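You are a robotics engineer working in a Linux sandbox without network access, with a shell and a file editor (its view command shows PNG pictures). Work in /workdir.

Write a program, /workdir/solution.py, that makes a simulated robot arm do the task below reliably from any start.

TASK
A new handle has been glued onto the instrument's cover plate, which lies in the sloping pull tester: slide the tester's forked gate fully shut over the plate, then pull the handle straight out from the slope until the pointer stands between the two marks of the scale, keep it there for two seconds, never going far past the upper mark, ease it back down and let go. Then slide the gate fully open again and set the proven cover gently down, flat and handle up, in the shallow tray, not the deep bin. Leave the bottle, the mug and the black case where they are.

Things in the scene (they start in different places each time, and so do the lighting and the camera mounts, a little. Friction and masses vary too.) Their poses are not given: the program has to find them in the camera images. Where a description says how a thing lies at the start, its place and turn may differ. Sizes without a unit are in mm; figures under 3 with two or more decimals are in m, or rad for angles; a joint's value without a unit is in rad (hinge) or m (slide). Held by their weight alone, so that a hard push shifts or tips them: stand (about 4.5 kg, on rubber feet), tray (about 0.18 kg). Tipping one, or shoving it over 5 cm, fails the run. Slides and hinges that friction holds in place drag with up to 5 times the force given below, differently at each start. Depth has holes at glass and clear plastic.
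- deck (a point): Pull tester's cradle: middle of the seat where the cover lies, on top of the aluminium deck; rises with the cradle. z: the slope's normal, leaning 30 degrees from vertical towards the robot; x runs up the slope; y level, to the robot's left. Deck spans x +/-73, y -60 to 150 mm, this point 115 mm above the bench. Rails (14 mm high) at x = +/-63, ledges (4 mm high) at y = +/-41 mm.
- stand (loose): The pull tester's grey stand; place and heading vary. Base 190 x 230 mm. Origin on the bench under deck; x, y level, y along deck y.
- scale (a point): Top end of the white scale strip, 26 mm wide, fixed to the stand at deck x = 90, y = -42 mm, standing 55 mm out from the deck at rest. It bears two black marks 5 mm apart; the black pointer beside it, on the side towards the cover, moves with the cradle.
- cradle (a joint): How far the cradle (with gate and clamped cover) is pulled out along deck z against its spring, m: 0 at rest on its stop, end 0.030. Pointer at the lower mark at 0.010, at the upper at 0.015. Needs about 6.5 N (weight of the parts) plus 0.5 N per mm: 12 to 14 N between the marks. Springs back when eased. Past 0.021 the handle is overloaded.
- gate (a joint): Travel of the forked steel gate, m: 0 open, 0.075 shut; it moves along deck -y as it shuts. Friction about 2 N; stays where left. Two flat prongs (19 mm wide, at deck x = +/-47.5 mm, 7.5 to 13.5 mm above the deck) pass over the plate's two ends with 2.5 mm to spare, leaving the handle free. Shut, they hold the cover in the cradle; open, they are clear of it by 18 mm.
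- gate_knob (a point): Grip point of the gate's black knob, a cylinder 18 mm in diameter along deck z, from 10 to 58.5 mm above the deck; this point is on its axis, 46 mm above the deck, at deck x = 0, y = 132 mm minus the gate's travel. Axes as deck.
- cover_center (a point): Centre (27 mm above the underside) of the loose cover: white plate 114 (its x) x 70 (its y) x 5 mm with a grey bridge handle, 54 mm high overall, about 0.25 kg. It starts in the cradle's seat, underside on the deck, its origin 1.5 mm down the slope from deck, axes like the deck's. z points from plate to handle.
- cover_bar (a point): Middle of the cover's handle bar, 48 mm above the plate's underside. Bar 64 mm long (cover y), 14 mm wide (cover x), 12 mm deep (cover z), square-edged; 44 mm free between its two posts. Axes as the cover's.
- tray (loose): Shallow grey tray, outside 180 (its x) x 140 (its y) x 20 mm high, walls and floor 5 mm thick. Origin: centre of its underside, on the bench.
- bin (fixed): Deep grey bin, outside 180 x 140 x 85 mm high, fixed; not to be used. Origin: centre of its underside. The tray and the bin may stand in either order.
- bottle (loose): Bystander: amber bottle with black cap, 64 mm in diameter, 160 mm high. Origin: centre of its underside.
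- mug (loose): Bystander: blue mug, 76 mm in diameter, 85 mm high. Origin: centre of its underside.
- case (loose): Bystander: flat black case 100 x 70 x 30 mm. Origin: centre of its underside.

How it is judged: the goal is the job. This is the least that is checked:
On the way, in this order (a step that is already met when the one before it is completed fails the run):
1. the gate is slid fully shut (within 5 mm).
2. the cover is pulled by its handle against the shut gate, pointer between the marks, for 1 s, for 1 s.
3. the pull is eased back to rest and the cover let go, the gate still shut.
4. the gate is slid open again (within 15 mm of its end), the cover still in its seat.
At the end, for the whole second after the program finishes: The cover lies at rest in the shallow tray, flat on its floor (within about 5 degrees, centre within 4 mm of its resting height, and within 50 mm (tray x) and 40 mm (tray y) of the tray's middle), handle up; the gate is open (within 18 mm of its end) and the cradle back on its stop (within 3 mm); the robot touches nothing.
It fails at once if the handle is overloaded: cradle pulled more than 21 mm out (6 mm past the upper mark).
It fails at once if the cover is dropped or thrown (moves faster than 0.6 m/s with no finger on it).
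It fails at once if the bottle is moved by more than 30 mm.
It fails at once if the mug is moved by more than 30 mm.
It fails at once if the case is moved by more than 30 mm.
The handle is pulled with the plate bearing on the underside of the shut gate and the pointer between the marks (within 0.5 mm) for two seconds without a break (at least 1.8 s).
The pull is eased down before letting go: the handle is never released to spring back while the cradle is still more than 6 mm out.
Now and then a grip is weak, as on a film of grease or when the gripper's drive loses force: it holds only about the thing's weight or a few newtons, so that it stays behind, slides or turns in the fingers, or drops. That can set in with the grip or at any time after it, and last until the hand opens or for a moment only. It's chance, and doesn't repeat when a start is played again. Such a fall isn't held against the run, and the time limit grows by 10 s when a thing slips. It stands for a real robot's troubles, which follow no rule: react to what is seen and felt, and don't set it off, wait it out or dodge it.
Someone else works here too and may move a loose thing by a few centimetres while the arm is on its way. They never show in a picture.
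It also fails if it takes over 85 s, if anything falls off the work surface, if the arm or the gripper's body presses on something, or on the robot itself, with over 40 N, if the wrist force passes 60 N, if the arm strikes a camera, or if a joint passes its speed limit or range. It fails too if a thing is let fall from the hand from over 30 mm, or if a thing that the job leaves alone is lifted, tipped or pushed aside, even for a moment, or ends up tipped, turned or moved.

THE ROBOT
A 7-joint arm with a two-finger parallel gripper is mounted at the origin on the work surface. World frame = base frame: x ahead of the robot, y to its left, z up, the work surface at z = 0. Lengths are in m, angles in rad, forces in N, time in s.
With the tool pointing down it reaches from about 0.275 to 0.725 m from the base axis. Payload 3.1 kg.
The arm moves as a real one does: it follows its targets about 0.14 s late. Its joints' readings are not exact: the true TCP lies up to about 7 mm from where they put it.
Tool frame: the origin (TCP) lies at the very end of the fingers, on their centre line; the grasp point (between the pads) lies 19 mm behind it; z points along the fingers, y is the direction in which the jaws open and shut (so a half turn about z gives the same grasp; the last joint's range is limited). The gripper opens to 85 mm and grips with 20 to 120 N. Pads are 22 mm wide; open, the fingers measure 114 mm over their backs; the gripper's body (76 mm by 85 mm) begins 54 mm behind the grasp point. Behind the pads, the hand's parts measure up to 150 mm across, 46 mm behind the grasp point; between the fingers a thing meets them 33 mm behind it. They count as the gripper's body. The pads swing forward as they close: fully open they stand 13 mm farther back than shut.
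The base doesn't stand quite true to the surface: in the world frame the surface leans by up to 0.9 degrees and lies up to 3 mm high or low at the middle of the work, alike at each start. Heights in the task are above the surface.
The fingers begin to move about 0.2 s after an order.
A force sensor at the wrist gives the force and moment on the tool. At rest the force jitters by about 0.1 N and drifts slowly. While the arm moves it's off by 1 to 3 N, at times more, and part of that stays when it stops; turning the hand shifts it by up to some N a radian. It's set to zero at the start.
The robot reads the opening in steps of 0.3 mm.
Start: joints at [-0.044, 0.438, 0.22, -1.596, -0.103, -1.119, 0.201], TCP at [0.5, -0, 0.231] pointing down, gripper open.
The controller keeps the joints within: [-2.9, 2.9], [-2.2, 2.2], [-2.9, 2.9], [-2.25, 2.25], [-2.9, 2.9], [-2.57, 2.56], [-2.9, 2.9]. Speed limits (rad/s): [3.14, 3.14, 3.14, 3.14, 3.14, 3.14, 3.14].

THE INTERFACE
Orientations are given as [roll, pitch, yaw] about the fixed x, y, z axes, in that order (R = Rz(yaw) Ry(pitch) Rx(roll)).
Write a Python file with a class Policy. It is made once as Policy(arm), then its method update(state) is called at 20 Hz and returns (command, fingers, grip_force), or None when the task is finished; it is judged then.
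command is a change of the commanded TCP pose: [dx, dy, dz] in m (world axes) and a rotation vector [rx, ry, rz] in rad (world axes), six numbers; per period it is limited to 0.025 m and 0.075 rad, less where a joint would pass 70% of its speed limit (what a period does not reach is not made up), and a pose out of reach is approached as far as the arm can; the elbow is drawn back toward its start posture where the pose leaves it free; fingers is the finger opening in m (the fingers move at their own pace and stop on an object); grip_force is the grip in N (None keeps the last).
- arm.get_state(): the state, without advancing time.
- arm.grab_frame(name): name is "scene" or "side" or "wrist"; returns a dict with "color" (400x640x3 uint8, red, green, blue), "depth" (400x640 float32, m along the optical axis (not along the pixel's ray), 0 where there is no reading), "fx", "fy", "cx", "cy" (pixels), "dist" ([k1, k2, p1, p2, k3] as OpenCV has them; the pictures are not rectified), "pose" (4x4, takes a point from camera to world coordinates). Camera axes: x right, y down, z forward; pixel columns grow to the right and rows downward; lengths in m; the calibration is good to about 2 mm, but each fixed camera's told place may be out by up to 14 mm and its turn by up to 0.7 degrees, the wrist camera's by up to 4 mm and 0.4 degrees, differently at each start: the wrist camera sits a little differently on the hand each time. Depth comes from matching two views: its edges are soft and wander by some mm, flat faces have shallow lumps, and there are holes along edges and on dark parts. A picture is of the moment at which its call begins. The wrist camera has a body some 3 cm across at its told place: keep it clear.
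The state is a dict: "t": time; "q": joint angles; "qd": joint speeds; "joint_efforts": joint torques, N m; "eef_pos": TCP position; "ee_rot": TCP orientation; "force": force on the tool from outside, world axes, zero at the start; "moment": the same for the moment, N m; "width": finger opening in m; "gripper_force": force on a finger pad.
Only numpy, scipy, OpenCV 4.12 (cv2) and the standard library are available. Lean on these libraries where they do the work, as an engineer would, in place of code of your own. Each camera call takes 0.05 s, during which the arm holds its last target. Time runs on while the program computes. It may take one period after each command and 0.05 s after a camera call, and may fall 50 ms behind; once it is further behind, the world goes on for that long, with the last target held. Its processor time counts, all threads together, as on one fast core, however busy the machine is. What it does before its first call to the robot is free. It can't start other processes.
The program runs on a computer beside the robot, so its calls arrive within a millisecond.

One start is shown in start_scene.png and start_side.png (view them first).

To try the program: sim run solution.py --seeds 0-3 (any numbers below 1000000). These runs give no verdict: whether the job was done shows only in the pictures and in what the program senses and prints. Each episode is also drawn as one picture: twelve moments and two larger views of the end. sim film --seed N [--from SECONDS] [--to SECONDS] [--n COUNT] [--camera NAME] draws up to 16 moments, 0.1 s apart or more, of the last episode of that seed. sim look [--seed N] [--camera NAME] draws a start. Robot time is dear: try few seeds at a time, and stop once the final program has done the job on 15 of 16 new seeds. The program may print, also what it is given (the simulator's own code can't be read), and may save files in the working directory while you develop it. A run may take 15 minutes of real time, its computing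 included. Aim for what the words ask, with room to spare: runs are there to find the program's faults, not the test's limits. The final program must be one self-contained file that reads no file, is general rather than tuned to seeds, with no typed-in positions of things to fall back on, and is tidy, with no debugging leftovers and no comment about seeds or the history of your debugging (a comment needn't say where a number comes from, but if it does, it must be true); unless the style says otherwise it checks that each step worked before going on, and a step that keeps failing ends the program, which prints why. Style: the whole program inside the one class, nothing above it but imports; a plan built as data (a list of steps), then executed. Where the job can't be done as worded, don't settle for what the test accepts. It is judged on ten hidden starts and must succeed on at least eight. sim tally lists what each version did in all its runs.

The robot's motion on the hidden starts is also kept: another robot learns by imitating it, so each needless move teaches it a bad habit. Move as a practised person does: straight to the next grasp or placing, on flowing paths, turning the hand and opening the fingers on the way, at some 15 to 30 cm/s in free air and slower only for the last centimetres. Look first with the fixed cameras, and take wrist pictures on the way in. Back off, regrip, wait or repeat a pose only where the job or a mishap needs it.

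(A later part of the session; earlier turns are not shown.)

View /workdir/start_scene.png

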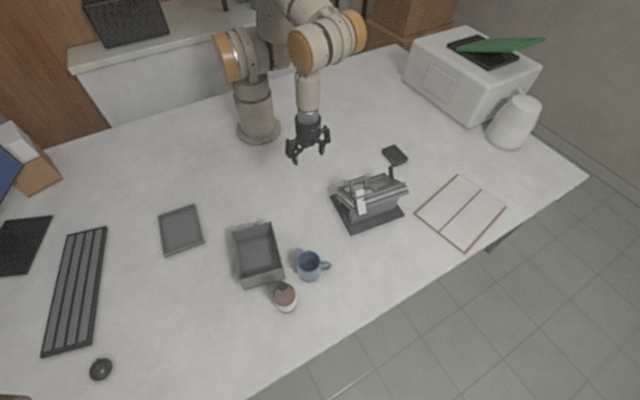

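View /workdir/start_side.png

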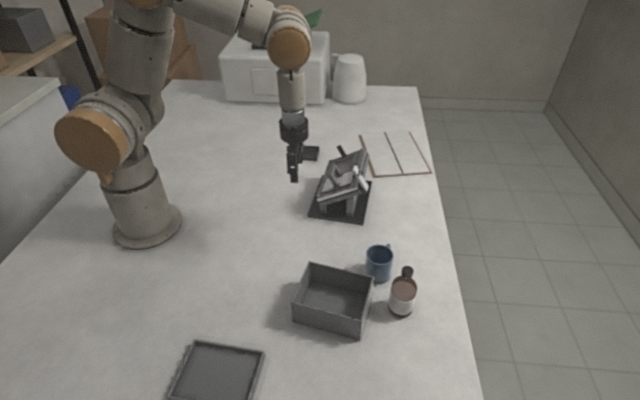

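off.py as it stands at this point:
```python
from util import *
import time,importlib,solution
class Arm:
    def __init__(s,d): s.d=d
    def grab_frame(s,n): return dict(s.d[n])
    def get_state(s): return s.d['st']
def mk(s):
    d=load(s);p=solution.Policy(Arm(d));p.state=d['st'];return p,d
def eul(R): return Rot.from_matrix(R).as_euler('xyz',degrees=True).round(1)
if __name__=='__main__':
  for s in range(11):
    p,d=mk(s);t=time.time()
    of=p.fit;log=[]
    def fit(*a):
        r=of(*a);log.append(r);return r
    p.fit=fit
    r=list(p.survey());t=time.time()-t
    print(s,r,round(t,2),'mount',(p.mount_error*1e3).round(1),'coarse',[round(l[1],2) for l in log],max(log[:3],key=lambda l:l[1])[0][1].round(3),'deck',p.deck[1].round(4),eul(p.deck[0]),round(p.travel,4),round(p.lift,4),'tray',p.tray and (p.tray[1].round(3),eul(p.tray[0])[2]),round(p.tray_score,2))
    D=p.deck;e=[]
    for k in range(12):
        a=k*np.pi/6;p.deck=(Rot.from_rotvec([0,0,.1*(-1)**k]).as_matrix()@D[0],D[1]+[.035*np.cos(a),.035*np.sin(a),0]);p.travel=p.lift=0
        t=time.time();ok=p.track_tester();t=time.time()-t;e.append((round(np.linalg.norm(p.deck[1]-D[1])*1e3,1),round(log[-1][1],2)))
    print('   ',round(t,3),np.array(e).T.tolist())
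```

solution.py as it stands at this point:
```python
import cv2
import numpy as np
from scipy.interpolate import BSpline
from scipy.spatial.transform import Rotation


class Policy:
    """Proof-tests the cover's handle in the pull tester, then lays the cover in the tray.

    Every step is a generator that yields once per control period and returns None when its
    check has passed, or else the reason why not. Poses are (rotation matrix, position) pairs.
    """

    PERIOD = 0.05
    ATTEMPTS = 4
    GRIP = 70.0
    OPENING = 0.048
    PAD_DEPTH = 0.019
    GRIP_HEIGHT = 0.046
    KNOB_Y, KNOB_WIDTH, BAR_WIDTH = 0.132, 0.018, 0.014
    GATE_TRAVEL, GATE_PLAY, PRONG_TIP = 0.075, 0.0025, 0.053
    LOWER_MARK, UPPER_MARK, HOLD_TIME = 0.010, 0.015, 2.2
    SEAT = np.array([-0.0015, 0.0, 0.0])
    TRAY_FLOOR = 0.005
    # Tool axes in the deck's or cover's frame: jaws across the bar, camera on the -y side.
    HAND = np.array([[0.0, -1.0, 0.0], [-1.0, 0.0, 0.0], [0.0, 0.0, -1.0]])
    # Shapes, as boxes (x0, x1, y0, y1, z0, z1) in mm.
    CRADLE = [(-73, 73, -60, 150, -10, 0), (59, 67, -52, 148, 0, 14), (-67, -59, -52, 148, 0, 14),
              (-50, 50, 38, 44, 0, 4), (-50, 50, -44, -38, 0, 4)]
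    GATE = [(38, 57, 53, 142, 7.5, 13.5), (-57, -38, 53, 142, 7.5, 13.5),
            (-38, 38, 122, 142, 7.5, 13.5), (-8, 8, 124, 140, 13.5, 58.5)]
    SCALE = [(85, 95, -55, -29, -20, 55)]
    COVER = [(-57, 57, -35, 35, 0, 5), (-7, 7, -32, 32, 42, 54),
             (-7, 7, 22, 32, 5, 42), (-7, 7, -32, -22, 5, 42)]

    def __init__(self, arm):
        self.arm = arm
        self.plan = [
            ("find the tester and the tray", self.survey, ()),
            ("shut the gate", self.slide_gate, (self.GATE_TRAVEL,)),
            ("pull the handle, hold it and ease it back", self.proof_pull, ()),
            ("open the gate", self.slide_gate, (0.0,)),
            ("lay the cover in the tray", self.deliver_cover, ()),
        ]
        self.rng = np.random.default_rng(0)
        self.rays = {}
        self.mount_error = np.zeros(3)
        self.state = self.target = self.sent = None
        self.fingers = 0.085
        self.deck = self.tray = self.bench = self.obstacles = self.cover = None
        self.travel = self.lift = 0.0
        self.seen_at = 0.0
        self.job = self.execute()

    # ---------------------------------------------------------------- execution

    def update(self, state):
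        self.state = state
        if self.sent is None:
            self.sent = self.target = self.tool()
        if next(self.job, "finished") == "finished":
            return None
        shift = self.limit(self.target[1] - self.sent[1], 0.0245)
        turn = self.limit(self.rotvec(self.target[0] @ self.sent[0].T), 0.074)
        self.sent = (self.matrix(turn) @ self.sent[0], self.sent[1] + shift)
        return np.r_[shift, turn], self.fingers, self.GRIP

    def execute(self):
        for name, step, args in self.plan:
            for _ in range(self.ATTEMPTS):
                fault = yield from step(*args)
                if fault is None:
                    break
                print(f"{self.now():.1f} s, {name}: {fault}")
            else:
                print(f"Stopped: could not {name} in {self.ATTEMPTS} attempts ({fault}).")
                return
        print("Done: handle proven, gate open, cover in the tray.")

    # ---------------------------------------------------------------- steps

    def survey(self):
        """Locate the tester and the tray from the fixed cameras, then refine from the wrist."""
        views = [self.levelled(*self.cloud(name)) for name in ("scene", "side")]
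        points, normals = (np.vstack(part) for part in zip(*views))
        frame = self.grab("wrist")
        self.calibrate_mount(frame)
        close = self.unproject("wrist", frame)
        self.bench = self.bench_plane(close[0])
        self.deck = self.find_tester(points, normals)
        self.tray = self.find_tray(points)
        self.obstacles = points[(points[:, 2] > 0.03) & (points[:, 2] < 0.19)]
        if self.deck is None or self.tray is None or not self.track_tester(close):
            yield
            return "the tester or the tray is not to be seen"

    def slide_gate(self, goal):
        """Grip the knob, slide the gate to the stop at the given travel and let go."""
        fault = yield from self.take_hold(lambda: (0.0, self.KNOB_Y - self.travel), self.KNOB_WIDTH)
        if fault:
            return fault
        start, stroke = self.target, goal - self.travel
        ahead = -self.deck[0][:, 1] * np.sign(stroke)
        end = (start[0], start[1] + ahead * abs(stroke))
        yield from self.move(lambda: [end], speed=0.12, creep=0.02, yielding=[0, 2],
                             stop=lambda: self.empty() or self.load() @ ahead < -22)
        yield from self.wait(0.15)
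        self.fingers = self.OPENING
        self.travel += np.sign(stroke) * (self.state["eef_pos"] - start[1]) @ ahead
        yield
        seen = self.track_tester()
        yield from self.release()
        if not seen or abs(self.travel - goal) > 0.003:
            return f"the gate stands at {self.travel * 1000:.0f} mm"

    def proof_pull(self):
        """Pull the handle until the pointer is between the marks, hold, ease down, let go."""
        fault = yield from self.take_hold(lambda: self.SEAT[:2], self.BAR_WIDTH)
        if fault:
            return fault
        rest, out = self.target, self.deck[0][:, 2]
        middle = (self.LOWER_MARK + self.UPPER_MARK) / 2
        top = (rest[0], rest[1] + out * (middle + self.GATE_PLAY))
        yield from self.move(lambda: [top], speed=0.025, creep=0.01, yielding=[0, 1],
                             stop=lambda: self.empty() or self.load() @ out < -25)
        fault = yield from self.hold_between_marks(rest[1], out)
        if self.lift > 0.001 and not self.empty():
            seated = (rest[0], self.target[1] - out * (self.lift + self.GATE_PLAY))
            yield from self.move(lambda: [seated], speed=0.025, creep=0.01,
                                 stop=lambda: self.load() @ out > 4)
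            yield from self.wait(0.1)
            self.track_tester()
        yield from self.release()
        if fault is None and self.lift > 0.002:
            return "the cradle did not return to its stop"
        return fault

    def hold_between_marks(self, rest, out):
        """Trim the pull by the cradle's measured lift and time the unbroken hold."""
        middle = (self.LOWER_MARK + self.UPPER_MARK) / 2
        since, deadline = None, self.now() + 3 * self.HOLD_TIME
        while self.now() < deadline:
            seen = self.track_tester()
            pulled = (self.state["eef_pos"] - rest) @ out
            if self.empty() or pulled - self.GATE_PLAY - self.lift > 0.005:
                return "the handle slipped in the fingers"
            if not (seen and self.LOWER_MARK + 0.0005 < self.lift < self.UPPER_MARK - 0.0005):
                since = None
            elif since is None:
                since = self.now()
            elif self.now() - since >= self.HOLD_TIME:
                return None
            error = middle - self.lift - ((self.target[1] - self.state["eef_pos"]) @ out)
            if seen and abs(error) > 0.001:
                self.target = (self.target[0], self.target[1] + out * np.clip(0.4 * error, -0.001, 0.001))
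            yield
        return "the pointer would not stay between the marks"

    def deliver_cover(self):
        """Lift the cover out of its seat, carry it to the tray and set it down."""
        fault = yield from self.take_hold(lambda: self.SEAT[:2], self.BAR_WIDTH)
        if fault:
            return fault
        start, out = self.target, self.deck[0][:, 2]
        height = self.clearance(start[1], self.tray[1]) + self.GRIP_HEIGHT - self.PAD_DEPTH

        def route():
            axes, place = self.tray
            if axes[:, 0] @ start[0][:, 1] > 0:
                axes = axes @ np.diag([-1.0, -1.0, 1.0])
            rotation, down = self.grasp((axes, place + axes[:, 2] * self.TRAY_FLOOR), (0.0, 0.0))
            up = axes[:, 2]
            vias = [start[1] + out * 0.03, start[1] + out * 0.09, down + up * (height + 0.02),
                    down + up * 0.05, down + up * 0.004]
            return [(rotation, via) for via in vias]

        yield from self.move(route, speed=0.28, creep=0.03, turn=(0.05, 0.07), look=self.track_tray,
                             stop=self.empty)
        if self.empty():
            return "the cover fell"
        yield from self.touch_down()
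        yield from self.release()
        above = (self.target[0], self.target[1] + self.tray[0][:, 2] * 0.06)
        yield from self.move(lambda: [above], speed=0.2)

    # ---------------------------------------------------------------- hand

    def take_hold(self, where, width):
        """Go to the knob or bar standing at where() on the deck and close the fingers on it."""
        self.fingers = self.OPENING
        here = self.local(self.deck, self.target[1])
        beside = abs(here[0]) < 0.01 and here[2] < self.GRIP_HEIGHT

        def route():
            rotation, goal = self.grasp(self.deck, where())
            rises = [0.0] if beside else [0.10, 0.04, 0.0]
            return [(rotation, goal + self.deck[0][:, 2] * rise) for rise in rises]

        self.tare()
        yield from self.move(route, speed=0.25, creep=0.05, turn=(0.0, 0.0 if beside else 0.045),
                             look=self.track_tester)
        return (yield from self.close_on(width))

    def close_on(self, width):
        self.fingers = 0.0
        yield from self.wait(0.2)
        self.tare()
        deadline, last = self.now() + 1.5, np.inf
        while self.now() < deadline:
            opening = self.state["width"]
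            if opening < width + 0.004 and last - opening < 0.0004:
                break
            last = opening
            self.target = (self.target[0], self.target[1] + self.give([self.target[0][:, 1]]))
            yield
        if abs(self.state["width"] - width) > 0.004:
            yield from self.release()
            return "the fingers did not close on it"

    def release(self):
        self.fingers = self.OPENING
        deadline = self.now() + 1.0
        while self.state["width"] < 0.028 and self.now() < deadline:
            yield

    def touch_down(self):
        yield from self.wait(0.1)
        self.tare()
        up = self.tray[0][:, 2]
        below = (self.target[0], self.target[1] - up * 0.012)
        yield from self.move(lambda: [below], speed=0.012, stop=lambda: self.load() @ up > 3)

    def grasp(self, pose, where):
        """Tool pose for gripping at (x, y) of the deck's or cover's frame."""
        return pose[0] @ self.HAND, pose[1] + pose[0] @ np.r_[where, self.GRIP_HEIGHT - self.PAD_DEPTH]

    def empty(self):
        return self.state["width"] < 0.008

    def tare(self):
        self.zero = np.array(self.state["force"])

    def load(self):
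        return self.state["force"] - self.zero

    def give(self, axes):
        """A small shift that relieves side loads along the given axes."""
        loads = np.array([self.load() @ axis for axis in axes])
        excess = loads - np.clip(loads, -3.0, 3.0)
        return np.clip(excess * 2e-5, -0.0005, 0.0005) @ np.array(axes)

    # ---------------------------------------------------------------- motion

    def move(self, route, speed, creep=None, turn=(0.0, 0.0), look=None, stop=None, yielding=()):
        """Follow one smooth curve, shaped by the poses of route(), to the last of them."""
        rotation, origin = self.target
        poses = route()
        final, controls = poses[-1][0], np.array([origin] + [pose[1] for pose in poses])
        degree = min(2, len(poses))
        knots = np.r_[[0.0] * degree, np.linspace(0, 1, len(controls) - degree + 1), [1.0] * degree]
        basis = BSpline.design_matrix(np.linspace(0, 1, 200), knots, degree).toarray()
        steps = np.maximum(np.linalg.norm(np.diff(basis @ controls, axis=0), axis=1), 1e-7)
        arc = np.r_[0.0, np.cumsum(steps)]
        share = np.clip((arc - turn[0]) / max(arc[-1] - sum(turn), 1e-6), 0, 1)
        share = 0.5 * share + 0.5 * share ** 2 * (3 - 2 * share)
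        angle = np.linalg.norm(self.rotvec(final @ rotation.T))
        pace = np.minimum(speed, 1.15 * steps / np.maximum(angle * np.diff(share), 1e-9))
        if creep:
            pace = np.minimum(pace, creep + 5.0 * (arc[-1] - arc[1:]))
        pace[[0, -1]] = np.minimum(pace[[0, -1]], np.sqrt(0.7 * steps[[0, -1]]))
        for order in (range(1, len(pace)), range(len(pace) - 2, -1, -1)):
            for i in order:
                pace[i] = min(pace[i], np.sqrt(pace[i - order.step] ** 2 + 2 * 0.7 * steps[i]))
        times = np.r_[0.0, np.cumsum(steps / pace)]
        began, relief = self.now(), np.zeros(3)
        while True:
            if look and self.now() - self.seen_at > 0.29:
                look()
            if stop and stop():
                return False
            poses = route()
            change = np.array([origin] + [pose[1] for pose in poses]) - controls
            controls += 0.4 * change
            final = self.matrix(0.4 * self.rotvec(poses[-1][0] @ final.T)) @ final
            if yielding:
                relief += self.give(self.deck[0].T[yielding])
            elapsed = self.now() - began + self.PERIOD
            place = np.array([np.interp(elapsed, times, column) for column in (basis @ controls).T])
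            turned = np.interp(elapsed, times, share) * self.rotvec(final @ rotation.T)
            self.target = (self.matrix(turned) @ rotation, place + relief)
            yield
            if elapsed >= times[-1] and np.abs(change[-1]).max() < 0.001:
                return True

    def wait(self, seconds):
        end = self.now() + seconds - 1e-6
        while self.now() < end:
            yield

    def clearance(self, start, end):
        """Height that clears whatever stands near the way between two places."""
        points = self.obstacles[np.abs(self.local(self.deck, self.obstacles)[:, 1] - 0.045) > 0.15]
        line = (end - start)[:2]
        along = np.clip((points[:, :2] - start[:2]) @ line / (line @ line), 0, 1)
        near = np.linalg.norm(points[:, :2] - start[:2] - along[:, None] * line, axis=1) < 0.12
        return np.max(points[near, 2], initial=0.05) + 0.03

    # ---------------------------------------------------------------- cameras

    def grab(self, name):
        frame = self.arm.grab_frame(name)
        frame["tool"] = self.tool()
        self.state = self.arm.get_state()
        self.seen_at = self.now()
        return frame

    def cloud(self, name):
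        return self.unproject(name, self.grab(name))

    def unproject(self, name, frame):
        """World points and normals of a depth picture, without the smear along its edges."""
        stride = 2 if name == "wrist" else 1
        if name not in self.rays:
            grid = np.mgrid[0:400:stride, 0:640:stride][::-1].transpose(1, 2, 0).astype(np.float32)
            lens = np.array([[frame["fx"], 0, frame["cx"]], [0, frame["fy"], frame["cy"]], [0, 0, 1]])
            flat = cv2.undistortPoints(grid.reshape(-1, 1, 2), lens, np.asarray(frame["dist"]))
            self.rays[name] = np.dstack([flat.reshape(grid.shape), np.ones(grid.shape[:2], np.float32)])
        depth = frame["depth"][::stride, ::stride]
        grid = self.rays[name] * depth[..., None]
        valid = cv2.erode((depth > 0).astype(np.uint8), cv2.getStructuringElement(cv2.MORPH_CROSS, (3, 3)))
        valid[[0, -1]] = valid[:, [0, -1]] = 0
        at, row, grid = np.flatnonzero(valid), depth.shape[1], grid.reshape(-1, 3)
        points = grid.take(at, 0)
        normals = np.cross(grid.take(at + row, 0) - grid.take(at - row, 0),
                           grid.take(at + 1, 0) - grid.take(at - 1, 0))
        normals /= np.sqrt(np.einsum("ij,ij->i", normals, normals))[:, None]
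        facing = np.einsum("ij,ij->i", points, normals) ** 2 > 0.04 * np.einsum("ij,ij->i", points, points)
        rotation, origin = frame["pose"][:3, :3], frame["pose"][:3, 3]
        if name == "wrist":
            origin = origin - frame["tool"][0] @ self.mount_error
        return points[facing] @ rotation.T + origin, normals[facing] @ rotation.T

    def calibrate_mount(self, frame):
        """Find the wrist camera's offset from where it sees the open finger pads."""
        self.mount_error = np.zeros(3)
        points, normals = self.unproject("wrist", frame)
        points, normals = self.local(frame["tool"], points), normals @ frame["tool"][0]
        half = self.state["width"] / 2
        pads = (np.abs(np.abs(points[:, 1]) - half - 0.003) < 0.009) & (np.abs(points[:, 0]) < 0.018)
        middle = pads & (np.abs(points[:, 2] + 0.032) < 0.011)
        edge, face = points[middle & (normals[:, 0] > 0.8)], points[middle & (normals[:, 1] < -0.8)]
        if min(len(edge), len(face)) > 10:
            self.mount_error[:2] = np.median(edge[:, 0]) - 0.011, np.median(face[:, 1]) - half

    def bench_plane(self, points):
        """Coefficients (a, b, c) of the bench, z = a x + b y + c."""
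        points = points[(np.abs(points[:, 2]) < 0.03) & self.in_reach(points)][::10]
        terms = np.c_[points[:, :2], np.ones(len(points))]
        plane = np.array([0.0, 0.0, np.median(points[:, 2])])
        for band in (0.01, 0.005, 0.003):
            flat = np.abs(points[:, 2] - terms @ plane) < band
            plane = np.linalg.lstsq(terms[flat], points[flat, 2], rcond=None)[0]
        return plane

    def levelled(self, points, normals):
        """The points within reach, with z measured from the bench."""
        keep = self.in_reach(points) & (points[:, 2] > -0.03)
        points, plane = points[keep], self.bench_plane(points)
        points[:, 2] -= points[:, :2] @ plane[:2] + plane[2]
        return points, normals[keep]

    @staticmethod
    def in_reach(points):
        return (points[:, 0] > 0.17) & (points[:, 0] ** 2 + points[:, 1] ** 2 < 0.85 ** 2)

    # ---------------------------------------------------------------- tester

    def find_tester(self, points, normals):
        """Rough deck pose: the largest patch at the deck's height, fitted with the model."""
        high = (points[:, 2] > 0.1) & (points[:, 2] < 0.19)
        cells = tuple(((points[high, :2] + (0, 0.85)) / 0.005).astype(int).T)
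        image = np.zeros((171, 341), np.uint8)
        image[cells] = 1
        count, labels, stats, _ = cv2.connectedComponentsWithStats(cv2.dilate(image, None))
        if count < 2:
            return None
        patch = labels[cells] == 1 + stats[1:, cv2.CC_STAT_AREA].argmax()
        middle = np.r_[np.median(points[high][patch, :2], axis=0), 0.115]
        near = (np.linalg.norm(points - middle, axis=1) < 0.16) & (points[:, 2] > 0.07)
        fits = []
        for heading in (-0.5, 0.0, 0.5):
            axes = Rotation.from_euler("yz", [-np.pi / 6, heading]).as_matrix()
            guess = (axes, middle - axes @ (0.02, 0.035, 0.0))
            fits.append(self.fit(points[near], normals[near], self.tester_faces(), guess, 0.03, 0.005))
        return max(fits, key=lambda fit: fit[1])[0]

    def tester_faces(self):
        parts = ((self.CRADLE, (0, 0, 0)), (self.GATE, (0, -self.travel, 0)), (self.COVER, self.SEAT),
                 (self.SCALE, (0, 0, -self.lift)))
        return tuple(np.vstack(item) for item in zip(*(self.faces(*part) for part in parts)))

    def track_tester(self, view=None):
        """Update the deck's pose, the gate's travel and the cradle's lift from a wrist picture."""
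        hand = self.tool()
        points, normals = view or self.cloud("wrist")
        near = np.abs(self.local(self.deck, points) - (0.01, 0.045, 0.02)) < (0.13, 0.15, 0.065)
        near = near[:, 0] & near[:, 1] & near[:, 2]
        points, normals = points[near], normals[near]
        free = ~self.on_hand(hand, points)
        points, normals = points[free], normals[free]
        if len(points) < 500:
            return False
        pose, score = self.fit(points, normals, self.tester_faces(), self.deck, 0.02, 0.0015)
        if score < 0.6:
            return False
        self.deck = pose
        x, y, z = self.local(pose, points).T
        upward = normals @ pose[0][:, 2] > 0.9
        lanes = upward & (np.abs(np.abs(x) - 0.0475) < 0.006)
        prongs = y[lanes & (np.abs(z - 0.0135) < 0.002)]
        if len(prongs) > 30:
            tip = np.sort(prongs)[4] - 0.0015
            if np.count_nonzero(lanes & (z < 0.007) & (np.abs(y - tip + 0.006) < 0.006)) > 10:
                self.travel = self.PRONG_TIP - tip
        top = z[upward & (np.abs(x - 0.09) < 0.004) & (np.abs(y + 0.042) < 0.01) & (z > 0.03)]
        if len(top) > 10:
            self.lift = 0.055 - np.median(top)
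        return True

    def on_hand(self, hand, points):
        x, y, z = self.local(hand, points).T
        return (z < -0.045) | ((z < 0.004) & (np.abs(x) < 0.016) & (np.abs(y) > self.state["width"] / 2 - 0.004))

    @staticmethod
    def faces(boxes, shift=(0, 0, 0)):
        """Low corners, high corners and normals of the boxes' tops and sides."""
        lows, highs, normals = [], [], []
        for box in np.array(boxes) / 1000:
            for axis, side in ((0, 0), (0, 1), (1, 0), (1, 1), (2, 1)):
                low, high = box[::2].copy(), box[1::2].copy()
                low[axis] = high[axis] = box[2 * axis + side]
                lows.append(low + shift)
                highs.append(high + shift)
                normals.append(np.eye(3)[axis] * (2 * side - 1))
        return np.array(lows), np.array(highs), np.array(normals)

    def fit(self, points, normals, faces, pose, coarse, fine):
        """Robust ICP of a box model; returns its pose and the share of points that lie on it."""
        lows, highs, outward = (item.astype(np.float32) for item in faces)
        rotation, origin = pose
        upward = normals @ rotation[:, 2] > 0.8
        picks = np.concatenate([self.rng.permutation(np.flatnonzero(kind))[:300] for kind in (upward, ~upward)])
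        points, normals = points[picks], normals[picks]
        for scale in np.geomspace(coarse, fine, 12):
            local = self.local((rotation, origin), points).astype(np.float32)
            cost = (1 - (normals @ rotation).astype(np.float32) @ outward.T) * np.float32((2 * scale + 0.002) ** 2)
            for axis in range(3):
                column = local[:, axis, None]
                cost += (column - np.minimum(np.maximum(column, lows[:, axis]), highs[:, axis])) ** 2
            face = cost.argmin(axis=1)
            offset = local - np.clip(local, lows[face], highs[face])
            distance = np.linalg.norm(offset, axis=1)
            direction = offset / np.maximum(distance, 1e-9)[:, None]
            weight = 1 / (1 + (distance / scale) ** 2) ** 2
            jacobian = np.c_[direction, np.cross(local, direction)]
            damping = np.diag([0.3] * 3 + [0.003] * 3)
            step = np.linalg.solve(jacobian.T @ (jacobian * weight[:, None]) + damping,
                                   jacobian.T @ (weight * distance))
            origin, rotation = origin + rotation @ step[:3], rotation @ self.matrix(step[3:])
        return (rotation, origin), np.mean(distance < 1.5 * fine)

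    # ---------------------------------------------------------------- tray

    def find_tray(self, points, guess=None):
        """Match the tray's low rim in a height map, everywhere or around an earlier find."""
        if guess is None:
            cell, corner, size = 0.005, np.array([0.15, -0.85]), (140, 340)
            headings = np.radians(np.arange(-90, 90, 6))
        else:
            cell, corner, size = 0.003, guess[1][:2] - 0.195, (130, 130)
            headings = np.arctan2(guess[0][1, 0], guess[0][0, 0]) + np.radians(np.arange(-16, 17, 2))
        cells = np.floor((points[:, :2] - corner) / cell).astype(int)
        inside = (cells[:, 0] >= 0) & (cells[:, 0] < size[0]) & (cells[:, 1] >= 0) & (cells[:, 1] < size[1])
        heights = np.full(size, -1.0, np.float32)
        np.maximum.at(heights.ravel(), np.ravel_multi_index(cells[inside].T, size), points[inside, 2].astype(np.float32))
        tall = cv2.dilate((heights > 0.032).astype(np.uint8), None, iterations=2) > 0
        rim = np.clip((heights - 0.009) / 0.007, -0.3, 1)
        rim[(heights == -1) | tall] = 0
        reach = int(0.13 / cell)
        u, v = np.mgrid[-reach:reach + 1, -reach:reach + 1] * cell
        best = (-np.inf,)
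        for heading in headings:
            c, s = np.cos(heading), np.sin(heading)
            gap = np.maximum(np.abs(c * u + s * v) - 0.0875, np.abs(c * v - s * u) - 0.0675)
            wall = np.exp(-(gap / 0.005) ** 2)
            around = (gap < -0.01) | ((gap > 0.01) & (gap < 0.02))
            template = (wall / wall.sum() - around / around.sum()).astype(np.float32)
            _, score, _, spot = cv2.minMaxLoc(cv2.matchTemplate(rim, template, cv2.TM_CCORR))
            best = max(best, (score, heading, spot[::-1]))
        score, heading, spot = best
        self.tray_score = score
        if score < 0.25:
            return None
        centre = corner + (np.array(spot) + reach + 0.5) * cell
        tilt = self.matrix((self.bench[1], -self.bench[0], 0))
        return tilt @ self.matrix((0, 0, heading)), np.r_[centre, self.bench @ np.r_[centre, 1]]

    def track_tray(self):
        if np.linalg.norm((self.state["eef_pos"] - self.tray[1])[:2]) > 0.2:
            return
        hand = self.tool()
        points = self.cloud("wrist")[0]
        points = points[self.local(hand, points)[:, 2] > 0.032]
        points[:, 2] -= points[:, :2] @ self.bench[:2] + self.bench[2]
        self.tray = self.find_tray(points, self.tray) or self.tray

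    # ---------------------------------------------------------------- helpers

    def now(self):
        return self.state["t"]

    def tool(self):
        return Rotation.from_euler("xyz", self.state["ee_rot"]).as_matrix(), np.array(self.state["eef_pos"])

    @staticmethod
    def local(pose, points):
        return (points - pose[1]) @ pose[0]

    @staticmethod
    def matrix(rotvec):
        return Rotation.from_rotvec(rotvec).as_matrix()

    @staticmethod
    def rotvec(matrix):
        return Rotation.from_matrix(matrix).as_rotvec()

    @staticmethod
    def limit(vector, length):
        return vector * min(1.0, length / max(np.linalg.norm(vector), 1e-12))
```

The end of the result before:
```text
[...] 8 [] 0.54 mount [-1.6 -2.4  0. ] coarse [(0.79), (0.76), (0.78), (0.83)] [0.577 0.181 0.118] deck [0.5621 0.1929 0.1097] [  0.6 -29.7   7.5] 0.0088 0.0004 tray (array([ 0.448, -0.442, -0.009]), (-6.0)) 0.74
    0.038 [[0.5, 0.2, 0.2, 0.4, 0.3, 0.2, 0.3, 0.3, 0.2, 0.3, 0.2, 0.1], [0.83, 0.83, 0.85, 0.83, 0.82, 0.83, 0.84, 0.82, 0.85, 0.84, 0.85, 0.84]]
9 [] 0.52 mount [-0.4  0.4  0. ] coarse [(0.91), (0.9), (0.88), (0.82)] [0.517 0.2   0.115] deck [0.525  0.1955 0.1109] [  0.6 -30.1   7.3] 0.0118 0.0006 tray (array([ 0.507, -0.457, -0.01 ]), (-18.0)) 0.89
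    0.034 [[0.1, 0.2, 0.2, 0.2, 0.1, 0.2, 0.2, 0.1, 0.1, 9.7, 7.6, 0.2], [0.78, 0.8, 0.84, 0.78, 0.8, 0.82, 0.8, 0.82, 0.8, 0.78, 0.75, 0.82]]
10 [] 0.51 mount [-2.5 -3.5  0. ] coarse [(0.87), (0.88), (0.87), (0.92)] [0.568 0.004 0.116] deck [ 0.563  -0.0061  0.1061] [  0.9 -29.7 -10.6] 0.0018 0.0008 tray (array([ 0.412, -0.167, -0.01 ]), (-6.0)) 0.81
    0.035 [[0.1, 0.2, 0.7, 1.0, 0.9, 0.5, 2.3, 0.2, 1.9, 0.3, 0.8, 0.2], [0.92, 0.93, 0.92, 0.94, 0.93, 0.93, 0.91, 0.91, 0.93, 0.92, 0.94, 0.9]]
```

```bash
cd /workdir; cat > viz.py <<'E'
from off import *
def overlay(p,pts,faces=None,pose=None):
    L=p.local(pose or p.deck,pts);L=L[L[:,2]>-.025];L=L[L[:,2]<.07];o=np.argsort(L[:,2]);L=L[o]
    im=np.zeros((600,780,3),np.uint8);c=cmap(L[:,2:3],-.02,.06)[:,0]
    for l,k in zip(L,c): cv2.circle(im,(int((.17-l[1])*3000),int((.11-l[0])*3000)),2,tuple(int(a) for a in k),-1)
    for lo,hi,n in zip(*(faces or p.tester_faces())):
        if n[2]>0: cv2.rectangle(im,(int((.17-lo[1])*3000),int((.11-lo[0])*3000)),(int((.17-hi[1])*3000),int((.11-hi[0])*3000)),(255,255,255),1)
    return im
if __name__=='__main__':
    o=[]
    for s in (5,8,9,3):
        p,d=mk(s);list(p.survey());p.travel=0;o.append(overlay(p,p.cloud('wrist')[0]))
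    cv2.imwrite('pics/a.png',np.vstack([np.hstack(o[:2]),np.hstack(o[2:])]))
E
python3 viz.py
```

View /workdir/pics/a.png

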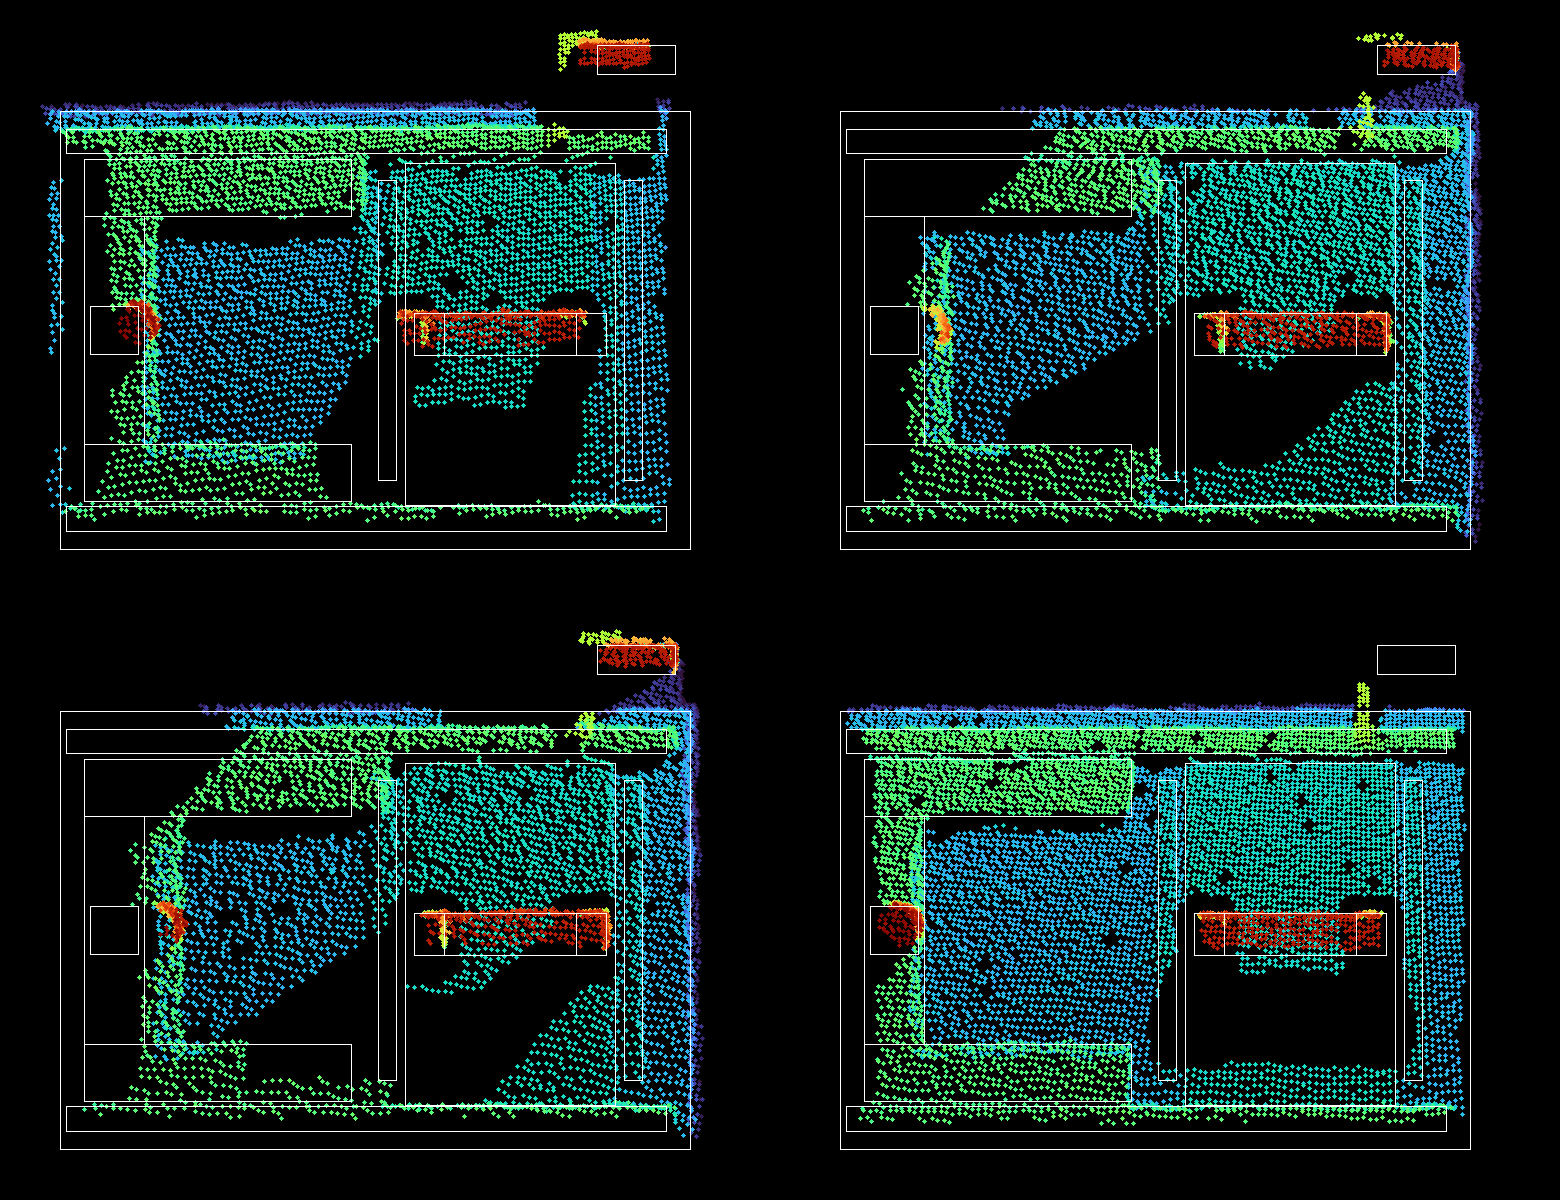

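```bash
cd /workdir; python3 - <<'E'
s=open('solution.py').read()
def rep(a,b):
    global s
    assert s.count(a)==1,a
    s=s.replace(a,b)
rep('''        parts = ((self.CRADLE, (0, 0, 0)), (self.GATE, (0, -self.travel, 0)), (self.COVER, self.SEAT),
                 (self.SCALE, (0, 0, -self.lift)))
        return tuple(np.vstack(item) for item in zip(*(self.faces(*part) for part in parts)))''','''        parts = (self.faces(self.CRADLE), self.faces(self.GATE, (0, -self.travel, 0), slides=True),
                 self.faces(self.COVER, self.SEAT), self.faces(self.SCALE, (0, 0, -self.lift)))
        return tuple(np.concatenate(item) for item in zip(*parts))''')
a=s.index('        lanes = upward');b=s.index('        top = z[upward')
s=s[:a]+s[b:]
rep('pose, score = self.fit(points','pose, score, slid = self.fit(points')
rep('''        self.deck = pose
''','''        self.deck, self.travel = pose, self.travel + slid
''')
rep('def faces(boxes, shift=(0, 0, 0)):','def faces(boxes, shift=(0, 0, 0), slides=False):')
rep('''Low corners, high corners and normals of''','''Low corners, high corners, normals and freedom to slide along -y of''')
rep('np.array(highs), np.array(normals)','np.array(highs), np.array(normals), np.full(len(lows), slides)')
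rep('''returns its pose and the share of points that lie on it."""
        lows, highs, outward = (item''','''returns its pose, the share of points on it and its slide's shift."""
        lows, highs, outward, slides = (item''')
rep('''        rotation, origin = pose
        upward''','''        (rotation, origin), slid = pose, 0.0
        upward''')
rep('np.cross(local, direction)]','np.cross(local, direction), -direction[:, 1] * slides[face]]')
rep('[0.003] * 3)','[0.003] * 3 + [0.3])')
rep('''self.matrix(step[3:])
        return (rotation, origin), np.mean(distance < 1.5 * fine)''','''self.matrix(step[3:6])
            lows[:, 1] -= slides * step[6]
            highs[:, 1] -= slides * step[6]
            slid += step[6]
        return (rotation, origin), np.mean(distance < 1.5 * fine), slid''')
rep('''        if min(len(edge), len(face)) > 10:
            self.mount_error[:2] = np.median(edge[:, 0]) - 0.011, np.median(face[:, 1]) - half''','''        heel = points[pads & (np.abs(points[:, 2] + 0.0505) < 0.006) & (normals[:, 2] < -0.8)]
        for axis, (seen, nominal) in enumerate(((edge, 0.011), (face, half), (heel, -0.0505))):
            if len(seen) > 8:
                self.mount_error[axis] = np.median(seen[:, axis]) - nominal''')
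rep('(59, 67, -52, 148, 0, 14), (-67, -59, -52, 148, 0, 14)','(59, 67, -56, 150, 0, 14), (-67, -59, -56, 150, 0, 14)')
rep('GATE_TRAVEL, GATE_PLAY, PRONG_TIP = 0.075, 0.0025, 0.053','GATE_TRAVEL, GATE_PLAY = 0.075, 0.0025')
rep('(-38, 38, 122, 142, 7.5, 13.5), (-8, 8, 124, 140, 13.5, 58.5)','(-38, 38, 123, 141, 7.5, 13.5), (-8, 8, 124, 140, 13.5, 58.5)')
rep('(38, 57, 53, 142, 7.5, 13.5), (-57, -38, 53, 142,','(38, 57, 53, 141, 7.5, 13.5), (-57, -38, 53, 141,')
open('solution.py','w').write(s)
E
OMP_NUM_THREADS=1 python3 off.py | sed 's/np.float64//g'
cat > devtail.py <<'E'

import pickle, time, os
Base = Policy
class Policy(Base):
    def __init__(s, arm):
        super().__init__(arm); s.L=[]; s.F=[]; s.E=[]; s.phase=''
        def wrap(n,f):
            def g(*a):
                s.phase=n; print('  > %.2f %s'%(s.now(),n))
                return (yield from f(*a))
            return g
        s.plan=[(n,wrap(n,f),a) for n,f,a in s.plan]
    def grab(s,name):
        f=super().grab(name); s.F.append(dict(f,name=name,t=s.now(),st=s.state,deck=s.deck,travel=s.travel,lift=s.lift,tray=s.tray)); return f
    def fit(s,*a,**k):
        r=super().fit(*a,**k); s.lastscore=r[1]; return r
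    def track_tester(s,*a,**k):
        s.lastscore=0
        r=super().track_tester(*a,**k); s.E.append((s.now(),'deck',r,s.lastscore,s.deck,s.travel,s.lift)); return r
    def find_tray(s,*a,**k):
        r=super().find_tray(*a,**k); s.E.append((s.now(),'tray',r,getattr(s,'tray_score',0))); return r
    def update(s,st):
        t=time.process_time()
        try: r=super().update(st)
        except Exception:
            import traceback; traceback.print_exc(); print(traceback.format_exc()); r=None
        s.L.append(dict(st,sent=s.sent,fingers=s.fingers,cpu=time.process_time()-t,phase=s.phase,deck=s.deck,t2=s.now()))
        if r is None:
            for n in ('scene','side','wrist'): s.grab(n)
            name='/workdir/data/r_%.6f_%d.pkl'%(s.F[0]['pose'][0,3],time.time()%1e5)
            pickle.dump(dict(L=s.L,F=s.F,E=s.E,mount=s.mount_error,bench=s.bench),open(name,'wb')); print('LOG',name)
        return r
E
cat > go.sh <<'E'
#!/bin/bash
cd /workdir; cat solution.py $2 devtail.py > dev.py; sim run dev.py --seeds $1 > run.log 2>&1
python3 - <<'P'
import re,os
seed=None
for l in open('/workdir/run.log'):
    m=re.match(r'seed (\d+)',l)
    if m: seed=m[1]
    if 'LOG' in l: os.rename(l.split()[-1],f'/workdir/data/run{seed}.pkl')
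    else: print(l,end='')
P
E
chmod +x go.sh; time ./go.sh 0-0
```

```text
0 [] 0.37 mount [-2.6  0.1 -0.7] coarse [(0.91), (0.93), (0.66), (0.97)] [0.6   0.037 0.114] deck [0.601  0.0384 0.1087] [  0.9 -29.7 -14.5] 0.0099 0.0 tray (array([ 0.588, -0.272, -0.011]), (-18.0)) 0.86
    0.025 [[0.1, 0.1, 0.3, 0.2, 4.9, 0.2, 0.4, 0.1, 0.1, 0.2, 0.2, 0.1], [0.98, 0.97, 0.97, 0.96, 0.75, 0.96, 0.96, 0.94, 0.93, 0.94, 0.95, 0.96]]
1 [] 0.39 mount [-1.5 -4.  -0.7] coarse [(0.93), (0.94), (0.94), (0.88)] [0.481 0.142 0.114] deck [0.4739 0.1444 0.1112] [  1.  -29.6  12.1] 0.0029 0.0005 tray (array([ 0.582, -0.068, -0.006]), (0.0)) 0.64
    0.027 [[0.2, 0.2, 0.3, 0.1, 0.1, 0.2, 0.1, 0.1, 0.0, 0.1, 0.3, 0.4], [0.88, 0.9, 0.89, 0.9, 0.91, 0.9, 0.88, 0.89, 0.91, 0.88, 0.89, 0.91]]
2 [] 0.39 mount [-3.1 -0.8  0.1] coarse [(0.85), (0.86), (0.72), (0.92)] [0.575 0.119 0.112] deck [0.569  0.107  0.1093] [  0.5 -29.6 -12.6] 0.0021 0.0005 tray (array([ 0.473, -0.262, -0.007]), (-12.0)) 0.74
    0.027 [[0.3, 0.4, 0.3, 0.5, 0.2, 0.2, 0.3, 0.3, 0.2, 0.3, 0.2, 0.3], [0.95, 0.94, 0.95, 0.94, 0.94, 0.92, 0.95, 0.94, 0.92, 0.94, 0.93, 0.94]]
3 [] 0.36 mount [-0.3 -0.8 -1.1] coarse [(0.94), (0.94), (0.94), (0.96)] [0.588 0.033 0.113] deck [0.5821 0.0326 0.1082] [  0.8 -29.8   1.7] 0.0002 0.0 tray (array([ 0.473, -0.452, -0.013]), (0.0)) 0.94
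    0.028 [[0.4, 0.3, 0.3, 0.5, 0.4, 0.4, 0.3, 0.1, 0.1, 0.7, 0.1, 0.3], [0.94, 0.93, 0.94, 0.94, 0.96, 0.96, 0.95, 0.95, 0.94, 0.94, 0.94, 0.96]]
4 [] 0.4 mount [ 0.3 -0.9  3.5] coarse [(0.94), (0.93), (0.92), (0.97)] [0.609 0.033 0.113] deck [0.6133 0.0351 0.1076] [  0.7 -29.5 -12.4] 0.0043 0.0 tray (array([ 0.478, -0.227, -0.01 ]), (0.0)) 0.87
    0.024 [[0.1, 0.2, 0.3, 0.3, 0.3, 0.2, 0.3, 0.3, 0.3, 0.5, 2.0, 0.3], [0.97, 0.98, 0.97, 0.98, 0.97, 0.96, 0.97, 0.95, 0.98, 0.96, 0.98, 0.97]]
5 [] 0.44 mount [2.4 0.1 1.9] coarse [(0.88), (0.84), (0.86), (0.91)] [0.539 0.08  0.115] deck [0.5377 0.0849 0.1086] [  0.7 -29.8  -7.1] 0.0117 0.0004 tray (array([ 0.473, -0.428, -0.011]), (-6.0)) 0.83
    0.031 [[0.3, 0.3, 0.1, 0.8, 0.5, 0.5, 0.2, 0.2, 0.2, 0.1, 0.3, 0.1], [0.93, 0.91, 0.93, 0.94, 0.78, 0.92, 0.92, 0.93, 0.93, 0.91, 0.92, 0.91]]
6 [] 0.4 mount [-0.4  0.1 -2.4] coarse [(0.9), (0.87), (0.84), (0.92)] [0.583 0.106 0.115] deck [0.5759 0.0989 0.1095] [  0.8 -29.7  -4.2] 0.0019 0.0007 tray (array([ 0.402, -0.252, -0.008]), (12.0)) 0.75
    0.024 [[0.2, 0.1, 0.2, 0.3, 0.1, 0.5, 0.2, 0.3, 0.2, 0.3, 0.3, 0.5], [0.94, 0.94, 0.95, 0.94, 0.94, 0.94, 0.95, 0.95, 0.93, 0.94, 0.95, 0.93]]
7 [] 0.4 mount [-0.5 -2.  -0.5] coarse [(0.95), (0.95), (0.94), (0.98)] [0.637 0.065 0.114] deck [0.6394 0.0626 0.107 ] [  0.5 -29.5  -8.4] 0.0092 0.0 tray (array([ 0.588, -0.112, -0.009]), (-6.0)) 0.71
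    0.038 [[0.6, 0.3, 0.1, 0.3, 35.0, 0.3, 0.2, 0.3, 0.3, 0.2, 0.3, 0.1], [0.98, 0.98, 0.98, 0.98, 0.58, 0.98, 0.98, 0.98, 0.97, 0.98, 0.97, 0.98]]
8 [] 0.47 mount [-1.6 -2.4 -0.7] coarse [(0.78), (0.77), (0.8), (0.9)] [0.577 0.181 0.118] deck [0.5619 0.1929 0.1088] [  0.6 -29.9   7.5] 0.0089 0.0006 tray (array([ 0.448, -0.442, -0.009]), (-6.0)) 0.74
    0.034 [[0.1, 0.1, 0.2, 0.1, 0.1, 0.5, 0.2, 0.1, 0.1, 0.0, 0.1, 0.1], [0.9, 0.89, 0.87, 0.8, 0.82, 0.88, 0.91, 0.9, 0.91, 0.9, 0.88, 0.9]]
9 [] 0.51 mount [-0.4  0.4 -1.1] coarse [(0.92), (0.92), (0.91), (0.89)] [0.517 0.201 0.115] deck [0.5251 0.1956 0.1099] [  0.6 -30.    7.3] 0.0128 0.0003 tray (array([ 0.507, -0.457, -0.011]), (-18.0)) 0.89
    0.035 [[0.1, 0.2, 0.1, 0.1, 0.1, 0.1, 0.1, 0.1, 0.1, 0.1, 0.2, 0.2], [0.88, 0.89, 0.92, 0.81, 0.77, 0.91, 0.87, 0.91, 0.88, 0.91, 0.88, 0.9]]
10 [] 0.54 mount [-2.5 -3.5  2.3] coarse [(0.86), (0.88), (0.88), (0.93)] [0.568 0.005 0.116] deck [ 0.5632 -0.0052  0.1084] [  0.9 -29.6 -10.7] 0.0042 0.0008 tray (array([ 0.412, -0.167, -0.008]), (-6.0)) 0.81
    0.042 [[0.3, 0.2, 0.1, 0.2, 0.1, 0.4, 0.1, 0.1, 0.1, 0.2, 0.2, 0.2], [0.94, 0.94, 0.94, 0.95, 0.94, 0.94, 0.93, 0.93, 0.94, 0.94, 0.95, 0.91]]
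seed 0: stopped at 23.64 s: the program stopped with an error, or used up its computing time (23.64 s, 0.14 s of it while the program computed)
  peaks (forces smoothed over 0.04 s; joint_speed as a share of its limit): {'wrist_N': 34.61, 'joint_speed': 0.57}
  printed:
    Traceback (most recent call last):
      File "/workdir/dev.py", line 569, in update
Traceback (most recent call last):
  File "<stdin>", line 6, in <module>
FileNotFoundError: [Errno 2] No such file or directory: "print('LOG',name)" -> '/workdir/data/run0.pkl'

real	2m4.442s
user	0m0.134s
sys	0m0.032s
```

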